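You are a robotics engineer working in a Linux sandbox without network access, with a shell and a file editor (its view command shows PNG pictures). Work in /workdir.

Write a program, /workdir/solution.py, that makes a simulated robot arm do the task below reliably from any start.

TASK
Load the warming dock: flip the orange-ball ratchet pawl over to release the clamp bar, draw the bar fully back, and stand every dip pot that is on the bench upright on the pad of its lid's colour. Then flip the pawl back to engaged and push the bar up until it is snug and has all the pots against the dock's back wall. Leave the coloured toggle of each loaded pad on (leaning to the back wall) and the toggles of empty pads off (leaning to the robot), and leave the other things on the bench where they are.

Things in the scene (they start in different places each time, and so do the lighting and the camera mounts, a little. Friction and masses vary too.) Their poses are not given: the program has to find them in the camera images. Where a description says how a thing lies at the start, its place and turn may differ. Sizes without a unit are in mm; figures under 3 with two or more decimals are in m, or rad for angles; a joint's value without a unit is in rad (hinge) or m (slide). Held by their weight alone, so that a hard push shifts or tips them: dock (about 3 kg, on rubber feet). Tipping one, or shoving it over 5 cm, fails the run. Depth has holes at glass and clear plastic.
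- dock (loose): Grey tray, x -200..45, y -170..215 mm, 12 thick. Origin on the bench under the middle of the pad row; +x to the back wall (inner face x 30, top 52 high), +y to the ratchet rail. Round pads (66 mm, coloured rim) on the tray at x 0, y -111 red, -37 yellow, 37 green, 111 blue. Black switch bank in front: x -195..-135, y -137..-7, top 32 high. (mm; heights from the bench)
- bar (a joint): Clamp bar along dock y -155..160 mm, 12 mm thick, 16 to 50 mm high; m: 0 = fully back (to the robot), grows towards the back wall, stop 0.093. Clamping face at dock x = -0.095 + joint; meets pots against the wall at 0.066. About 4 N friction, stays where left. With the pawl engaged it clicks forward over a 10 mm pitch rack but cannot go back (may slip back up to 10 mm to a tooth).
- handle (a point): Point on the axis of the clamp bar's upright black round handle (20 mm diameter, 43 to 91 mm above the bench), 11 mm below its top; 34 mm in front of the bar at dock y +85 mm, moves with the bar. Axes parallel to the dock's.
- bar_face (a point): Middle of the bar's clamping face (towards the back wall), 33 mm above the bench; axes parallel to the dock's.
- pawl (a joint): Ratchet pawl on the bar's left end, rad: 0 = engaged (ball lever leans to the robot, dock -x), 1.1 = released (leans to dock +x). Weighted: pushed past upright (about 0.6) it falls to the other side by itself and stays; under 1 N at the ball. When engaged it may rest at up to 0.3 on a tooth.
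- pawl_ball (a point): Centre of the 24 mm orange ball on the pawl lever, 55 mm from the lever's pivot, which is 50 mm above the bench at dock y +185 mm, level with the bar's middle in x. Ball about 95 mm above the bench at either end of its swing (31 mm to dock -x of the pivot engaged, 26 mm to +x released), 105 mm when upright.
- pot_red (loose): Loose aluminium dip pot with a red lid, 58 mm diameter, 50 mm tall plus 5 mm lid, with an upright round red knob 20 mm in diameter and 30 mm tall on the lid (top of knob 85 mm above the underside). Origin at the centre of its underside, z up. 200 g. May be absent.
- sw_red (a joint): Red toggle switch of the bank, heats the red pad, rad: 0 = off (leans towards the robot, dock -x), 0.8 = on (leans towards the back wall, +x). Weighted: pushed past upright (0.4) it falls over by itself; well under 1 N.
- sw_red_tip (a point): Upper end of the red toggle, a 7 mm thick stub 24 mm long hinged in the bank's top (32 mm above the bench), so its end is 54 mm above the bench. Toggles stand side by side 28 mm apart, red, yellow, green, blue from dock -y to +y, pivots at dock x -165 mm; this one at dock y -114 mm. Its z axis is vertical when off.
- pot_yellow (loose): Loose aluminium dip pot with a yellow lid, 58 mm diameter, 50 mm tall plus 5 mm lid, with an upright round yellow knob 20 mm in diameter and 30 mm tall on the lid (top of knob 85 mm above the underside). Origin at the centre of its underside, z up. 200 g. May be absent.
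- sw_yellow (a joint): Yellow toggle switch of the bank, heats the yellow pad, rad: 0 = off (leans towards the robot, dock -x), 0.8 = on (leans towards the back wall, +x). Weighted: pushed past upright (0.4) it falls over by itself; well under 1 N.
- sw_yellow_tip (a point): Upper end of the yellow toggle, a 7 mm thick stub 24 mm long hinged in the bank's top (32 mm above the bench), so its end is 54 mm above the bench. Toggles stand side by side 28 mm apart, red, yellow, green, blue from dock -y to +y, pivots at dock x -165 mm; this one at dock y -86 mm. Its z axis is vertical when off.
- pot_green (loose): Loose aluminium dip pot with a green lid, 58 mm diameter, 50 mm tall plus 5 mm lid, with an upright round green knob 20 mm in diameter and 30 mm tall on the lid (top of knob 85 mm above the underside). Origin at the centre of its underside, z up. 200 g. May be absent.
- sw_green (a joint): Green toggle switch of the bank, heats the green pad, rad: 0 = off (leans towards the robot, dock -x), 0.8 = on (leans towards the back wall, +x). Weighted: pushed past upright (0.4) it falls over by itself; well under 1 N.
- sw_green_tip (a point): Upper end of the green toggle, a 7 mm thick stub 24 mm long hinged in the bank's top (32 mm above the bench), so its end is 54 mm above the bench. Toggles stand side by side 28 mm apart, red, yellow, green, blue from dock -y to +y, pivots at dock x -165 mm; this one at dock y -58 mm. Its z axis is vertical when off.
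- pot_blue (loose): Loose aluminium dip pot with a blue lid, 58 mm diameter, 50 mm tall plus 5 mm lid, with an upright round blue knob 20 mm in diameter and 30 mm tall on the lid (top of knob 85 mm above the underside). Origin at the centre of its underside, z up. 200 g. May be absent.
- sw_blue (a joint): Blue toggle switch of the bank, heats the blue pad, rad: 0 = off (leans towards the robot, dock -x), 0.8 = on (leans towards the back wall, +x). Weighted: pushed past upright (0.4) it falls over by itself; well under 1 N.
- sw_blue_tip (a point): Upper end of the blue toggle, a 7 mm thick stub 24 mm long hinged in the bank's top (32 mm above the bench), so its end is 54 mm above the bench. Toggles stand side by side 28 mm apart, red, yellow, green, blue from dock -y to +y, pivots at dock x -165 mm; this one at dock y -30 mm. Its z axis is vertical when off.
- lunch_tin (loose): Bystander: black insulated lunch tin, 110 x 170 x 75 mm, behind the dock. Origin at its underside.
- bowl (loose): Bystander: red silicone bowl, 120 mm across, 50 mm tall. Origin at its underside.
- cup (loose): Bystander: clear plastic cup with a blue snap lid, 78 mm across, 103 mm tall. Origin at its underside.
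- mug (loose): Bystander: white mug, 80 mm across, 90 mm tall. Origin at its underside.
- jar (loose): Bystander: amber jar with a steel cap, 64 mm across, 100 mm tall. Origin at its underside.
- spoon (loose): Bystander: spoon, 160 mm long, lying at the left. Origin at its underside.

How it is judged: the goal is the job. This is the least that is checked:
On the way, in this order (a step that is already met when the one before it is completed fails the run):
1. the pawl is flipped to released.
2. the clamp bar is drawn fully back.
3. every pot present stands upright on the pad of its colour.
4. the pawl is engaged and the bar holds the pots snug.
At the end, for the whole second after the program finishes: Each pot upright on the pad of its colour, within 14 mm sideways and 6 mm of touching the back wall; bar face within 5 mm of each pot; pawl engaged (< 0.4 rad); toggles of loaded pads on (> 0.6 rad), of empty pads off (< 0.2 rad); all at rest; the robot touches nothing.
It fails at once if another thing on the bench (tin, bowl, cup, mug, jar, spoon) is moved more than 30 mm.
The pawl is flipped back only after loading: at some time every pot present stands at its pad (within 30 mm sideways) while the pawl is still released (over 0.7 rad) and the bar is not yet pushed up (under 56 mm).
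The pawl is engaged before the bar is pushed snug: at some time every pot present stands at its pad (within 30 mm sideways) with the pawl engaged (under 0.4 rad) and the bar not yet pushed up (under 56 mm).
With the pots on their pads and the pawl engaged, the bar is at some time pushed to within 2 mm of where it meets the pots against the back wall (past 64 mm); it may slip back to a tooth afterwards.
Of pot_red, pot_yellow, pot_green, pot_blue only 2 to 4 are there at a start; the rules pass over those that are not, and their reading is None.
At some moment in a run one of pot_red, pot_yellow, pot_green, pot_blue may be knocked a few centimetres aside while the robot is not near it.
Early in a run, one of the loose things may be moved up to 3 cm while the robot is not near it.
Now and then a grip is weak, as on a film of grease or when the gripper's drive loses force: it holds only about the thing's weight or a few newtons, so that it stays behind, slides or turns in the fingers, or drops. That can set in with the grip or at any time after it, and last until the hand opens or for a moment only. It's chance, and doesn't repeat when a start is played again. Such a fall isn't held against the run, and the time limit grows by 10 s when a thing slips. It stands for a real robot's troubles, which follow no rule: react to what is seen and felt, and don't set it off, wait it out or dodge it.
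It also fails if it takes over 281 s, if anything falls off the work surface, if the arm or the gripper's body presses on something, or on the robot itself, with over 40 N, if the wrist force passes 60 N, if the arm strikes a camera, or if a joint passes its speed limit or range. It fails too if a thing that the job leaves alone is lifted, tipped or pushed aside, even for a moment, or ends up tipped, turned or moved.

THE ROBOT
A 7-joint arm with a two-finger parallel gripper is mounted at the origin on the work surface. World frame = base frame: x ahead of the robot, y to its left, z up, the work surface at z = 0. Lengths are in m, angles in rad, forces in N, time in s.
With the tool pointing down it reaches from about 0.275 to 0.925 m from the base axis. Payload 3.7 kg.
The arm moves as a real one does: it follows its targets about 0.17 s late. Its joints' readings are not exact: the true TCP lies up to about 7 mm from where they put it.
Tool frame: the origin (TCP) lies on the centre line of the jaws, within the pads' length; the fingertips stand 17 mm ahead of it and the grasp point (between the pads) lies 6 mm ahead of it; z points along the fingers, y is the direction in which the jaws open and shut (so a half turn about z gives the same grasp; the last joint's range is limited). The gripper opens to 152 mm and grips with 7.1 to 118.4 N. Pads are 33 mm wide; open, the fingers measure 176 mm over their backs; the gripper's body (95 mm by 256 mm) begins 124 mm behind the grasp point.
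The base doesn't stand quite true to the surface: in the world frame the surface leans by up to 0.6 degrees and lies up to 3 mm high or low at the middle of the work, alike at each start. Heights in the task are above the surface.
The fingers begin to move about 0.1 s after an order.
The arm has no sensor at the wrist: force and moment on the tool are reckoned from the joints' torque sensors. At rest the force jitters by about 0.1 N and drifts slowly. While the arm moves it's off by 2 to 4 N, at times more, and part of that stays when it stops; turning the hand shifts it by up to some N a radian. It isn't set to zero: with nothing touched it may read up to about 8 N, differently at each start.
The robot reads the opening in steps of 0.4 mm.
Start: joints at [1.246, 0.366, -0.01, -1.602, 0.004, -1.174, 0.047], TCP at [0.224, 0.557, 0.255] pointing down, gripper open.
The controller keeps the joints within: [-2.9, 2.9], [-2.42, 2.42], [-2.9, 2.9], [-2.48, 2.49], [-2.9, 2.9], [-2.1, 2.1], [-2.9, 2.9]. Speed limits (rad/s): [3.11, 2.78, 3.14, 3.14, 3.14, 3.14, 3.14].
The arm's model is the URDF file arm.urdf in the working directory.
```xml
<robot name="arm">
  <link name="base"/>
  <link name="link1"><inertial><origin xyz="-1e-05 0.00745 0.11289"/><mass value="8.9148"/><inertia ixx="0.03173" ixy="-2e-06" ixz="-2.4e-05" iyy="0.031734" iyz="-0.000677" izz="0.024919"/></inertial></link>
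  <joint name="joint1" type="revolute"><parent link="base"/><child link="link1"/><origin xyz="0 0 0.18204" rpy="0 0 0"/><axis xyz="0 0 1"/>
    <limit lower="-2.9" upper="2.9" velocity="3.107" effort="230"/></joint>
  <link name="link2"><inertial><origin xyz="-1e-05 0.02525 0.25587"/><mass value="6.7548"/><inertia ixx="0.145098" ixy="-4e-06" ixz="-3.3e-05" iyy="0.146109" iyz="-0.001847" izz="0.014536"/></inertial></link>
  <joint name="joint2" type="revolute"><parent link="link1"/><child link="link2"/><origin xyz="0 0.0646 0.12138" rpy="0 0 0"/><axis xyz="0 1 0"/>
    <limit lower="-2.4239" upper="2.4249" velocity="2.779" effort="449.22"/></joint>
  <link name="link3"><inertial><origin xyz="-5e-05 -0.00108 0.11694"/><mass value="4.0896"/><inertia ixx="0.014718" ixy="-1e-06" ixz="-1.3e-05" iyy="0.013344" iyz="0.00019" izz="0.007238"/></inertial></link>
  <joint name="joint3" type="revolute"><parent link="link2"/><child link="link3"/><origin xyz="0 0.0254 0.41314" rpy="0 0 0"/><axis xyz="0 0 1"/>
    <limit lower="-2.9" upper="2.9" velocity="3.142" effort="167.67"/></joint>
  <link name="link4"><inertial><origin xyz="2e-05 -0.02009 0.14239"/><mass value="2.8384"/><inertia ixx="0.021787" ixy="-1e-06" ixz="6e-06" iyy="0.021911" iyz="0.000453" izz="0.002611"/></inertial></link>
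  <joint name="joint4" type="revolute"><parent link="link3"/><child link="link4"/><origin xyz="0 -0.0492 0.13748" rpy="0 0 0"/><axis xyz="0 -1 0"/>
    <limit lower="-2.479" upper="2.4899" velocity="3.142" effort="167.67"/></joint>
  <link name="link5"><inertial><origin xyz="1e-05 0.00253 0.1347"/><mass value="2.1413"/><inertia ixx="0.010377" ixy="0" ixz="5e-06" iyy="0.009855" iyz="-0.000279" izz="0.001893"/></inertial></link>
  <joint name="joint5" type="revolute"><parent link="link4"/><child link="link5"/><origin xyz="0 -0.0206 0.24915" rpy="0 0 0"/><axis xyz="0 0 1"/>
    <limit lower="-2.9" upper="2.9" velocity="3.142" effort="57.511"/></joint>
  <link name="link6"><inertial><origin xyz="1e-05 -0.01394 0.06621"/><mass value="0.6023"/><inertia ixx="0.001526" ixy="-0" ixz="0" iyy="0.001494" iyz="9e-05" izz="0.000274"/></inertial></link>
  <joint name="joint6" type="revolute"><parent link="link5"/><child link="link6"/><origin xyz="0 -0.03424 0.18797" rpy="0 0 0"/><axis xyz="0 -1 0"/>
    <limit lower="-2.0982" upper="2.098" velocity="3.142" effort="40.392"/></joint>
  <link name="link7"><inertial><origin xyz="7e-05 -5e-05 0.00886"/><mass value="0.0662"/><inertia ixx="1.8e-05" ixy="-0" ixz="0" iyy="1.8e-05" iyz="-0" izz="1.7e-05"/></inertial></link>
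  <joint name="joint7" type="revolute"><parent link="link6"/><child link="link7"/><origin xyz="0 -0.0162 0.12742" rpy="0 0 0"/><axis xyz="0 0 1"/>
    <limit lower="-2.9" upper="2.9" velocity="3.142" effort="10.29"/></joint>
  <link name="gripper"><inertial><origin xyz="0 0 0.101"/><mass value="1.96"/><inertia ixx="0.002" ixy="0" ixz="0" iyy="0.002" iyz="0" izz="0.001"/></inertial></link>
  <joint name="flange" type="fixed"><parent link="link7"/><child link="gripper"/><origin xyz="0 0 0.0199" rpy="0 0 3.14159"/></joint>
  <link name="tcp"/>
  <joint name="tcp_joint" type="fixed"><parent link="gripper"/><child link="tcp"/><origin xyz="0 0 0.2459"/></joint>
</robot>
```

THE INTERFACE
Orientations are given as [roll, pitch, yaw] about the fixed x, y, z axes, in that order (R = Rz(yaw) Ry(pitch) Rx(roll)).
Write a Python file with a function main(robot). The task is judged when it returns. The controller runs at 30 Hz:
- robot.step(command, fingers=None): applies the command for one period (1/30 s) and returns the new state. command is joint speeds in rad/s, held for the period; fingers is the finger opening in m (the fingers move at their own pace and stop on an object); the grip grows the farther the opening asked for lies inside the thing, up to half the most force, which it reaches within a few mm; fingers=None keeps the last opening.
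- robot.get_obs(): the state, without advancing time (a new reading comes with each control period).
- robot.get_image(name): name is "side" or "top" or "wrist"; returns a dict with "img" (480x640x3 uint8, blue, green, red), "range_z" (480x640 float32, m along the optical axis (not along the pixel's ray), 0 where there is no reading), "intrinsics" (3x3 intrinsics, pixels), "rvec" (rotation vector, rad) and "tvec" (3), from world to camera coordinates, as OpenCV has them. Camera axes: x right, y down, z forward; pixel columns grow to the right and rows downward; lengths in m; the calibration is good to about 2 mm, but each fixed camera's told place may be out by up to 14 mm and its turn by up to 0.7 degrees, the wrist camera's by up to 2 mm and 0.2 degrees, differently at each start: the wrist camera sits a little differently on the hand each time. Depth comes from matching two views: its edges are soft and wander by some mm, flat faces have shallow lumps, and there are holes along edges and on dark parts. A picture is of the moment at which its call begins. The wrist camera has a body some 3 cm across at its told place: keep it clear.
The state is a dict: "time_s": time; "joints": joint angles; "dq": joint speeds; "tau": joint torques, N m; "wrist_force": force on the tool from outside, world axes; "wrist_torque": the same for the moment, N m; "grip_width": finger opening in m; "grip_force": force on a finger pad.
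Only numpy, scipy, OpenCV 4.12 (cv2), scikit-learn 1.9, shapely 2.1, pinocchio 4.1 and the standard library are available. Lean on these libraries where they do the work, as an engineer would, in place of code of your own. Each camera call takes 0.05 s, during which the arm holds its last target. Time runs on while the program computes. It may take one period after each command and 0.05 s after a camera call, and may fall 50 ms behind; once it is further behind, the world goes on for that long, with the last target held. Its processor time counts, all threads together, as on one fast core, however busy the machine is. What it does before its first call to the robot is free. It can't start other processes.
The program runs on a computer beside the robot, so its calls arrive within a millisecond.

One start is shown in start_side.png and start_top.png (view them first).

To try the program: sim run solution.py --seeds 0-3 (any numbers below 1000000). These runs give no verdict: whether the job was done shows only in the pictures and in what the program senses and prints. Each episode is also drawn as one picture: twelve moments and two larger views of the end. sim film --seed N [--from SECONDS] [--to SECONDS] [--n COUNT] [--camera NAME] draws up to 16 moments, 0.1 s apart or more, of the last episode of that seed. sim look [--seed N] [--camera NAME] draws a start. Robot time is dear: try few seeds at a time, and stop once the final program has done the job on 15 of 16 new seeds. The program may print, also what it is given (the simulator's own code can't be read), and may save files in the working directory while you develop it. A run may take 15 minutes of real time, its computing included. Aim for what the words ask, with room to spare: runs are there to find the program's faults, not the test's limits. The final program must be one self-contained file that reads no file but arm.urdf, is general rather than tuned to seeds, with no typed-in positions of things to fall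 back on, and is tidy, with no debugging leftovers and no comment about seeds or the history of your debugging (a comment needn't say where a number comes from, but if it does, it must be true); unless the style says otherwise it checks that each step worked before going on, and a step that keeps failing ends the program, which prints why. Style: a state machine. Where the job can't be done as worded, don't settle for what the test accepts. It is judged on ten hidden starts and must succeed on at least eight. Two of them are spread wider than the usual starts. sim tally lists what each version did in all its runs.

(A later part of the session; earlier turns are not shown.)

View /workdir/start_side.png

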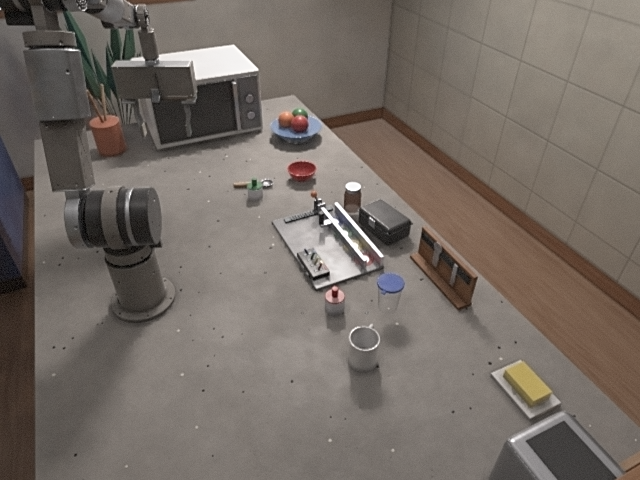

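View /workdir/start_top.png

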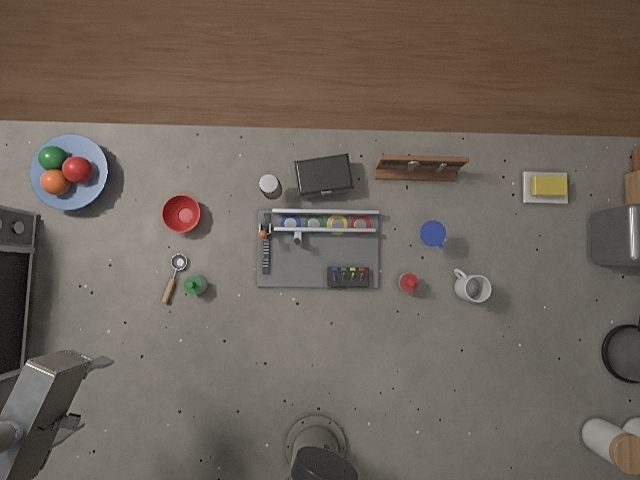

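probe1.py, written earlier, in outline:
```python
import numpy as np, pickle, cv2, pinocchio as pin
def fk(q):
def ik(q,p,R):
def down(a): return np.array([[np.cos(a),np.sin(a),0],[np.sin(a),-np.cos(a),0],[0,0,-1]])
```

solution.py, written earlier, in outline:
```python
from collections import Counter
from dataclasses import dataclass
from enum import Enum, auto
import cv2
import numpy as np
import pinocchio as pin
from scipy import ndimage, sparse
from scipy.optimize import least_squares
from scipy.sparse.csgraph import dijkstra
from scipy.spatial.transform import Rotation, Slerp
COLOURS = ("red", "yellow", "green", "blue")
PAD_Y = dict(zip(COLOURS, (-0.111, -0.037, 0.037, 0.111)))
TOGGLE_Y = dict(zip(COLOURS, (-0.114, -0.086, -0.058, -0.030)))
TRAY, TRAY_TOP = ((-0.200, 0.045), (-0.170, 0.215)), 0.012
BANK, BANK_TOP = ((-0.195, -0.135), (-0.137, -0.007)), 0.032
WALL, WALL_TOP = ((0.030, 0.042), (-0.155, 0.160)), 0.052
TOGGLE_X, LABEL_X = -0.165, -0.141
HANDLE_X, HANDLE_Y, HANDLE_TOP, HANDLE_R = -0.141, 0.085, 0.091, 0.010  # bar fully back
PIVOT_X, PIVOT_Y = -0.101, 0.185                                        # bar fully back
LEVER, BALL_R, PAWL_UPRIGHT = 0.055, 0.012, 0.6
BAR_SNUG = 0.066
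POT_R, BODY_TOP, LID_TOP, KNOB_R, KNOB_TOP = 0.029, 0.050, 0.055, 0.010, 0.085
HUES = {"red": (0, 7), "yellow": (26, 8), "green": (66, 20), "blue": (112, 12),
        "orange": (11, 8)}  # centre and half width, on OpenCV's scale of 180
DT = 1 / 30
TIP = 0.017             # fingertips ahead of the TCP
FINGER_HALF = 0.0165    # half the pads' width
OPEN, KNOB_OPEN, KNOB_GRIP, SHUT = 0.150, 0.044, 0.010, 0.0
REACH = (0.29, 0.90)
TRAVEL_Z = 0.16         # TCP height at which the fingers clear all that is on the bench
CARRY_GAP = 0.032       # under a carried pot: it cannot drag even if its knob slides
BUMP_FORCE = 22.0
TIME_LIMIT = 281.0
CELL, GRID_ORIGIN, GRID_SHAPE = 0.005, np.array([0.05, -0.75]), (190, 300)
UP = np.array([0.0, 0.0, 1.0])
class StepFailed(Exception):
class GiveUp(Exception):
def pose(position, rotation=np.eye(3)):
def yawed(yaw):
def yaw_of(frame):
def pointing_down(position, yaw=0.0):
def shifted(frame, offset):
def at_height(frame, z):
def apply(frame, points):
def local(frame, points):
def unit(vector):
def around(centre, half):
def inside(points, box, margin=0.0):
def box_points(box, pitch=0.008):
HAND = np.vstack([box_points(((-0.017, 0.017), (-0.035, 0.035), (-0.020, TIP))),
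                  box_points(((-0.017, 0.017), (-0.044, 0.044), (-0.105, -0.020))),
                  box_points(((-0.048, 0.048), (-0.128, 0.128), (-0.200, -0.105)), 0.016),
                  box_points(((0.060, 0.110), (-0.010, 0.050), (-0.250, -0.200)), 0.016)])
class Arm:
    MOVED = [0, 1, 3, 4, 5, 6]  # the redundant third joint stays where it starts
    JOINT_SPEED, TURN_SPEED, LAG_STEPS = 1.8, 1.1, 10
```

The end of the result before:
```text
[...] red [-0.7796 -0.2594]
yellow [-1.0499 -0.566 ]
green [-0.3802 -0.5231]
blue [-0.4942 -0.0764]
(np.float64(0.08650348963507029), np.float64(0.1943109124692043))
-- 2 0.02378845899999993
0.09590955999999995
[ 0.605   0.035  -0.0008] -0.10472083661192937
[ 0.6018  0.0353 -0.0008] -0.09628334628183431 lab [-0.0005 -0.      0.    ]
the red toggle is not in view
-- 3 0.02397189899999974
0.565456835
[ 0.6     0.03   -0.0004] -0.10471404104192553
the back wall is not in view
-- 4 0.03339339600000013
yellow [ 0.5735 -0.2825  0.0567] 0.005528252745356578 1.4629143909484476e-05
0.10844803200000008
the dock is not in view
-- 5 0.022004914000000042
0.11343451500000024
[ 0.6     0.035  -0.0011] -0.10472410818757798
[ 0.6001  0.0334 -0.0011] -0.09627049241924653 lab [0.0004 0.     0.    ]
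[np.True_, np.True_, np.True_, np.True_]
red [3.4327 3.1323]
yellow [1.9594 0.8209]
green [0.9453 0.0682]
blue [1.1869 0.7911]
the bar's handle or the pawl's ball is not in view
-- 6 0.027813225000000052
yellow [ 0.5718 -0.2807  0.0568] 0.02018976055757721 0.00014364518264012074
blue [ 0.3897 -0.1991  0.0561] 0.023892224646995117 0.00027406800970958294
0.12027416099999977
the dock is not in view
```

```bash
cd /workdir; cat solution.py hook.py > dev.py; time sim run dev.py --seeds 0
```

```text
seed 0: ran (73.01 s, 2.84 s of it while the program computed)
  peaks (forces smoothed over 0.04 s; joint_speed as a share of its limit): {'wrist_N': 14.05, 'joint_speed': 0.24}
  printed:
       0.0 s  on the bench: red, yellow, green, blue
       3.5 s  bar 86.6 mm, pawl 0.20 rad
      11.3 s  bar 86.5 mm, pawl 1.09 rad
      25.3 s  bar 1.4 mm, pawl 1.09 rad
      36.8 s  bar 1.5 mm, pawl 1.08 rad
      48.3 s  bar 1.2 mm, pawl 1.09 rad
      59.8 s  bar 1.4 mm, pawl 1.09 rad
      71.3 s  bar 1.4 mm, pawl 1.09 rad
      71.3 s  giving up DRAW_BAR has not worked in 5 tries
    data/run_43939.pkl
seed 0 drawn, picture: /workdir/pics/film_3_0.png
1 run

real	1m22.285s
user	0m0.036s
sys	0m0.012s
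```

```bash
cd /workdir; cat > fl.py <<'E'
from solution import *;import pickle,sys
from probe1 import fk
np.set_printoptions(precision=1,suppress=True,linewidth=200)
log,im=pickle.load(open(sys.argv[1],'rb'))
for o,q,f,st,D in log[::int(sys.argv[4])]:
    if float(sys.argv[2])<o['time_s']<float(sys.argv[3]):
        print('%.2f'%o['time_s'],st,local(D,fk(q)[:3,3])*1e3,local(D,fk(o['joints'])[:3,3])*1e3,o['wrist_force']@D[:3,:3],'%.1f %.0f'%(o['grip_width']*1e3,o['grip_force']))
E
python3 fl.py data/run_43939.pkl 14 24 4; python3 fl.py data/run_43939.pkl 28 35 6
```

View /workdir/pics/film_3_0.png

```text
14.11 draw_bar [-19.9  84.8 107. ] [-18.8  85.4 117.7] [ 4.  -1.2 -2.4] 0.4 0
14.24 draw_bar [-19.9  84.9  96.3] [-19.1  85.5 107. ] [ 4.2 -2.2 -2.1] 0.4 0
14.38 draw_bar [-20.   85.   85.7] [-19.2  85.5  96.3] [ 4.9 -2.1 -2.4] 0.4 0
14.51 draw_bar [-20.   85.   79.1] [-19.5  85.4  86.1] [ 4.6 -2.1 -2.4] 0.4 0
14.64 draw_bar [-20.  85.  79.] [-19.9  85.3  80.4] [ 5.  -2.7 -5.1] 0.4 0
14.78 draw_bar [-20.  85.  79.] [-19.4  85.5  79.8] [ 5.3 -1.2 -4.5] 0.4 0
14.91 draw_bar [-20.  85.  79.] [-19.3  85.5  79.8] [ 5.3 -1.7 -4. ] 0.4 0
15.04 draw_bar [-21.2  85.   79. ] [-19.4  85.5  79.6] [ 5.1 -1.7 -3.6] 0.4 0
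15.18 draw_bar [-25.8  85.   79. ] [-21.8  84.6  78.1] [ 4.6 -2.5 -2.4] 0.4 0
15.31 draw_bar [-30.5  85.   79. ] [-27.1  84.   75.1] [ 6.  -3.1 -4. ] 0.4 0
15.44 draw_bar [-35.1  85.   79. ] [-30.3  84.2  76. ] [ 8.9 -3.7 -8.4] 0.4 2
15.57 draw_bar [-39.8  85.   79. ] [-34.7  84.6  78.1] [10.4 -4.7 -7.5] 0.4 2
15.71 draw_bar [-44.4  85.   79. ] [-39.3  85.   79.2] [11.8 -1.2 -6.1] 0.4 2
15.84 draw_bar [-49.1  85.   79. ] [-44.   85.1  79.5] [ 7.6 -3.2 -7.3] 0.4 2
15.97 draw_bar [-53.8  85.   79. ] [-48.7  85.1  79.6] [ 9.3 -0.7 -8.1] 0.4 2
16.11 draw_bar [-58.4  85.   79. ] [-53.4  85.2  79.6] [ 8.6 -2.2 -7.3] 0.4 2
16.24 draw_bar [-63.1  85.   79. ] [-58.   85.2  79.6] [ 9.1 -2.2 -5.9] 0.4 2
16.38 draw_bar [-67.7  85.   79. ] [-62.7  85.2  79.6] [ 7.9 -2.2 -6.9] 0.4 2
16.51 draw_bar [-72.4  85.   79. ] [-67.4  85.2  79.6] [11.  -0.7 -8.6] 0.4 2
16.64 draw_bar [-77.  85.  79.] [-72.   85.3  79.6] [ 7.9  0.  -8. ] 0.4 2
16.77 draw_bar [-81.7  85.   79. ] [-76.7  85.3  79.6] [ 9.8 -1.4 -8.9] 0.4 2
16.91 draw_bar [-86.4  85.   79. ] [-81.4  85.3  79.6] [10.7 -2.8 -7.4] 0.4 2
17.04 draw_bar [-91.  85.  79.] [-86.1  85.4  79.6] [ 9.2 -0.7 -5.1] 0.4 2
17.18 draw_bar [-95.7  85.   79. ] [-90.7  85.4  79.6] [ 8.9 -1.  -7. ] 0.4 2
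17.31 draw_bar [-100.3   85.    79. ] [-95.   85.2  79.7] [ 8.6 -0.6 -6. ] 0.4 2
17.44 draw_bar [-105.   85.   79.] [-99.7  85.2  79.7] [ 8.7 -2.1 -5.7] 0.4 2
17.57 draw_bar [-108.4   85.    79. ] [-104.3   85.2   79.7] [ 8.4 -0.3 -7.5] 0.4 2
17.71 draw_bar [-108.5   85.    79. ] [-107.1   85.    79.8] [ 7.3  0.5 -6.1] 0.4 2
17.84 draw_bar [-108.5   85.    79. ] [-107.5   85.    79.7] [ 7.   1.6 -4. ] 0.4 2
17.98 draw_bar [-108.5   85.    79. ] [-107.5   85.    79.7] [ 7.3  1.5 -3. ] 0.4 2
18.11 draw_bar [-108.7   85.    79. ] [-107.6   85.    79.7] [ 7.7  1.6 -2.2] 0.4 2
18.24 draw_bar [-109.2   85.    79. ] [-108.    84.8   79.5] [ 7.  -0.  -1.7] 0.4 2
18.38 draw_bar [-109.8   85.    79. ] [-108.6   84.5   79.3] [ 8.1 -1.2 -2.1] 0.4 2
18.51 draw_bar [-110.3   85.    79. ] [-109.3   84.5   79.5] [ 9.  -2.9 -5.6] 0.4 2
18.64 draw_bar [-110.8   85.    79. ] [-110.2   84.6   79.4] [ 8.6 -3.5 -5.6] 0.4 2
18.77 draw_bar [-111.3   85.    79. ] [-110.8   84.6   79.5] [ 8.4 -3.  -7.2] 0.4 2
18.91 draw_bar [-111.9   85.    79. ] [-110.9   84.7   79.5] [ 9.6 -5.4 -6.9] 0.4 2
19.04 draw_bar [-112.4   85.    79. ] [-111.4   84.7   79.5] [10.  -5.9 -7.3] 0.4 2
19.18 draw_bar [-112.9   85.    79. ] [-111.9   84.7   79.5] [ 9.5 -4.4 -7.2] 0.4 2
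19.31 draw_bar [-113.5   85.    79. ] [-112.4   84.7   79.5] [ 9.2 -4.4 -7.7] 0.4 2
19.44 draw_bar [-114.   85.   79.] [-112.9   84.7   79.5] [ 9.2 -4.9 -8. ] 0.4 2
19.57 draw_bar [-114.5   85.    79. ] [-113.1   84.7   79.5] [11.1 -3.3 -8.5] 0.4 3
19.71 draw_bar [-115.   85.   79.] [-113.1   84.7   79.6] [12.3 -3.9 -8.9] 0.4 4
19.84 draw_bar [-115.6   85.    79. ] [-113.2   84.7   79.6] [ 13.7  -4.3 -10.1] 0.4 4
19.98 draw_bar [-116.1   85.    79. ] [-113.2   84.7   79.7] [ 15.   -5.1 -10.9] 0.4 5
20.11 draw_bar [-116.6   85.    79. ] [-113.3   84.8   79.7] [ 15.2  -4.3 -11.2] 0.4 5
20.24 draw_bar [-117.2   85.    79. ] [-113.8   84.9   79.7] [ 14.9  -3.8 -11.9] 0.4 5
20.38 draw_bar [-117.7   85.    79. ] [-114.3   85.    79.7] [ 15.   -4.6 -12.1] 0.4 5
20.51 draw_bar [-118.2   85.    79. ] [-114.8   85.    79.7] [ 16.3  -3.8 -12.6] 0.4 5
20.64 draw_bar [-118.7   85.    79. ] [-115.3   85.1   79.7] [ 16.7  -3.7 -13. ] 0.4 5
20.77 draw_bar [-119.3   85.    79. ] [-115.8   85.1   79.7] [ 16.   -2.6 -12.2] 0.4 5
20.91 draw_bar [-119.8   85.    79. ] [-116.3   85.2   79.7] [ 15.   -3.  -12.8] 0.4 5
21.04 draw_bar [-120.3   85.    79. ] [-116.9   85.2   79.7] [ 15.   -2.8 -12.3] 0.4 5
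21.18 draw_bar [-120.8   85.    79. ] [-117.4   85.2   79.8] [ 14.3  -2.5 -11.7] 0.4 5
21.31 draw_bar [-121.4   85.    79. ] [-117.9   85.2   79.8] [ 13.7  -1.8 -11.8] 0.4 5
21.44 draw_bar [-121.9   85.    79. ] [-118.4   85.2   79.8] [ 14.3  -1.  -11.5] 0.4 5
21.57 draw_bar [-122.4   85.    79. ] [-119.    85.3   79.8] [ 14.9  -1.2 -12.7] 0.4 5
21.71 draw_bar [-122.5   85.    79. ] [-119.4   85.3   79.8] [ 14.4  -1.1 -13.4] 0.4 5
21.84 draw_bar [-122.5   85.    79. ] [-119.6   85.3   79.8] [ 14.9  -0.7 -13. ] 0.4 5
21.98 draw_bar [-122.5   85.    79. ] [-119.6   85.3   79.8] [ 14.9  -0.9 -12.7] 0.4 5
22.11 draw_bar [-122.   85.   79.] [-119.6   85.3   79.8] [ 14.9  -0.9 -12.9] 0.4 5
22.24 draw_bar [-117.8   85.    79. ] [-119.6   85.3   79.8] [ 14.9  -0.8 -12.9] 0.4 5
22.38 draw_bar [-115.5   85.    79. ] [-119.5   85.3   79.9] [10.9 -1.7 -8.9] 0.4 3
22.51 draw_bar [-115.5   85.    79. ] [-118.9   85.6   80.8] [ 5.1 -0.1 -3.4] 0.4 0
22.64 draw_bar [-115.5   85.    79. ] [-116.5   86.8   82. ] [ 4.8 -2.2 -3.7] 0.4 0
22.77 inspect [-115.5   85.    79. ] [-115.8   86.9   80.9] [ 5.8 -1.1 -4.1] 0.4 0
22.91 inspect [-115.5   85.    82.8] [-115.4   85.7   80.3] [ 5.  -0.6 -3.1] 0.4 0
23.04 inspect [-115.4   84.8  104.4] [-117.1   83.9   83.1] [ 4.8 -3.8 -5.6] 0.4 0
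23.18 inspect [-115.3   84.7  136.6] [-117.5   83.7  103. ] [ 2.8 -1.4 -6.1] 0.4 0
23.31 inspect [-115.2   84.5  158.2] [-115.6   84.3  132.6] [ 5.9 -1.2 -2.2] 0.4 0
23.44 inspect [-115.2   84.5  162. ] [-114.5   84.6  152.6] [ 4.8 -1.2 -1.2] 0.4 0
23.57 inspect [-115.2   84.5  162. ] [-114.8   84.4  159. ] [ 5.7 -3.3 -3.3] 0.4 0
23.71 inspect [-115.2   84.5  162. ] [-115.1   84.2  160.4] [ 4.4 -4.  -3.3] 0.4 0
23.84 inspect [-115.2   84.5  162. ] [-114.9   84.3  161.4] [ 5.1 -2.9 -4. ] 0.4 0
23.98 inspect [-115.2   83.2  163.9] [-114.8   84.4  162.2] [ 4.1 -2.2 -5.1] 14.5 0
28.06 draw_bar [-105.1   84.9  101. ] [-104.4   85.4  111.2] [ 5.8 -1.8 -3.3] 0.4 0
28.26 draw_bar [-105.1   85.    85.5] [-104.3   85.1   95.7] [ 4.5 -1.2 -1.8] 0.4 0
28.46 draw_bar [-105.1   85.    79. ] [-104.7   84.7   82.3] [ 5.3 -1.  -5.4] 0.4 0
28.66 draw_bar [-105.1   85.    79. ] [-104.4   84.9   79.8] [ 6.7 -1.3 -3.1] 0.4 0
28.86 draw_bar [-105.2   85.    79. ] [-104.3   85.    79.7] [ 6.3 -0.4 -3.1] 0.4 0
29.06 draw_bar [-108.5   85.    79. ] [-106.2   84.1   78.6] [ 5.  -1.3 -3.8] 0.4 0
29.26 draw_bar [-108.5   85.    79. ] [-108.2   84.    77.7] [ 5.1 -2.4 -3.5] 0.4 0
29.46 draw_bar [-108.5   85.    79. ] [-108.4   84.4   77.6] [ 5.1 -2.3 -3.8] 0.4 0
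29.66 draw_bar [-109.1   85.    79. ] [-108.5   84.5   78. ] [ 5.7 -2.6 -4.1] 0.4 0
29.86 draw_bar [-109.9   85.    79. ] [-108.7   84.8   79.4] [ 5.3 -0.7 -3.1] 0.4 0
30.06 draw_bar [-110.7   85.    79. ] [-109.4   84.8   79.6] [ 5.3 -1.3 -3. ] 0.4 0
30.26 draw_bar [-111.5   85.    79. ] [-110.2   84.8   79.6] [ 5.3 -0.5 -2.5] 0.4 0
30.46 draw_bar [-112.3   85.    79. ] [-111.    84.8   79.6] [ 6.5 -1.3 -2.8] 0.4 0
30.66 draw_bar [-113.1   85.    79. ] [-111.7   84.8   79.6] [ 6.2 -1.5 -2.4] 0.4 0
30.86 draw_bar [-113.8   85.    79. ] [-112.5   84.8   79.6] [ 6.1 -1.3 -1.4] 0.4 0
31.06 draw_bar [-114.6   85.    79. ] [-113.1   84.9   79.6] [ 7.1 -3.  -2.4] 0.4 1
31.26 draw_bar [-115.4   85.    79. ] [-113.2   84.9   79.7] [11.2 -4.6 -4.8] 0.4 3
31.46 draw_bar [-116.2   85.    79. ] [-113.3   85.    79.8] [13.7 -6.3 -6.4] 0.4 4
31.66 draw_bar [-117.   85.   79.] [-113.3   85.1   79.9] [16.  -8.  -7.8] 0.4 6
31.86 draw_bar [-117.8   85.    79. ] [-113.8   85.2   79.9] [16.9 -6.9 -8.2] 0.4 6
32.06 draw_bar [-118.6   85.    79. ] [-114.4   85.4   79.9] [16.6 -5.3 -8.5] 0.4 6
32.26 draw_bar [-119.4   85.    79. ] [-115.1   85.5   79.9] [16.2 -4.8 -9.1] 0.4 5
32.46 draw_bar [-120.2   85.    79. ] [-115.8   85.6   79.9] [ 15.9  -3.5 -10. ] 0.4 5
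32.66 draw_bar [-121.   85.   79.] [-116.6   85.7   79.9] [16.1 -5.1 -9.7] 0.4 5
32.86 draw_bar [-121.8   85.    79. ] [-117.4   85.8   79.9] [14.  -3.8 -8.9] 0.4 5
33.06 draw_bar [-122.5   85.    79. ] [-118.1   85.8   79.9] [13.8 -3.5 -8.3] 0.4 5
33.26 draw_bar [-122.5   85.    79. ] [-118.6   85.8   80. ] [14.5 -3.2 -8.8] 0.4 5
33.46 draw_bar [-122.5   85.    79. ] [-118.6   85.9   79.9] [14.8 -2.9 -8.5] 0.4 5
33.66 draw_bar [-119.   85.   79.] [-118.6   85.8   79.9] [14.6 -3.1 -8.8] 0.4 5
33.86 draw_bar [-115.5   85.    79. ] [-118.3   86.    80.2] [ 7.5 -3.9 -3.7] 0.4 2
34.06 draw_bar [-115.5   85.    79. ] [-117.3   86.5   81.7] [ 4.8 -2.1 -1.9] 0.4 0
34.26 inspect [-115.5   85.    79.1] [-116.    87.2   80.7] [ 5.2 -1.7 -2. ] 0.4 0
34.46 inspect [-115.4   84.9   97.3] [-117.    85.2   81.5] [ 4.5 -2.  -4.5] 0.4 0
34.66 inspect [-115.3   84.6  143.8] [-117.3   84.   110.3] [ 4.4  0.6 -2.3] 0.4 0
34.86 inspect [-115.2   84.5  161.9] [-115.    84.8  149.1] [ 5.9 -2.1 -2.6] 0.4 0
```

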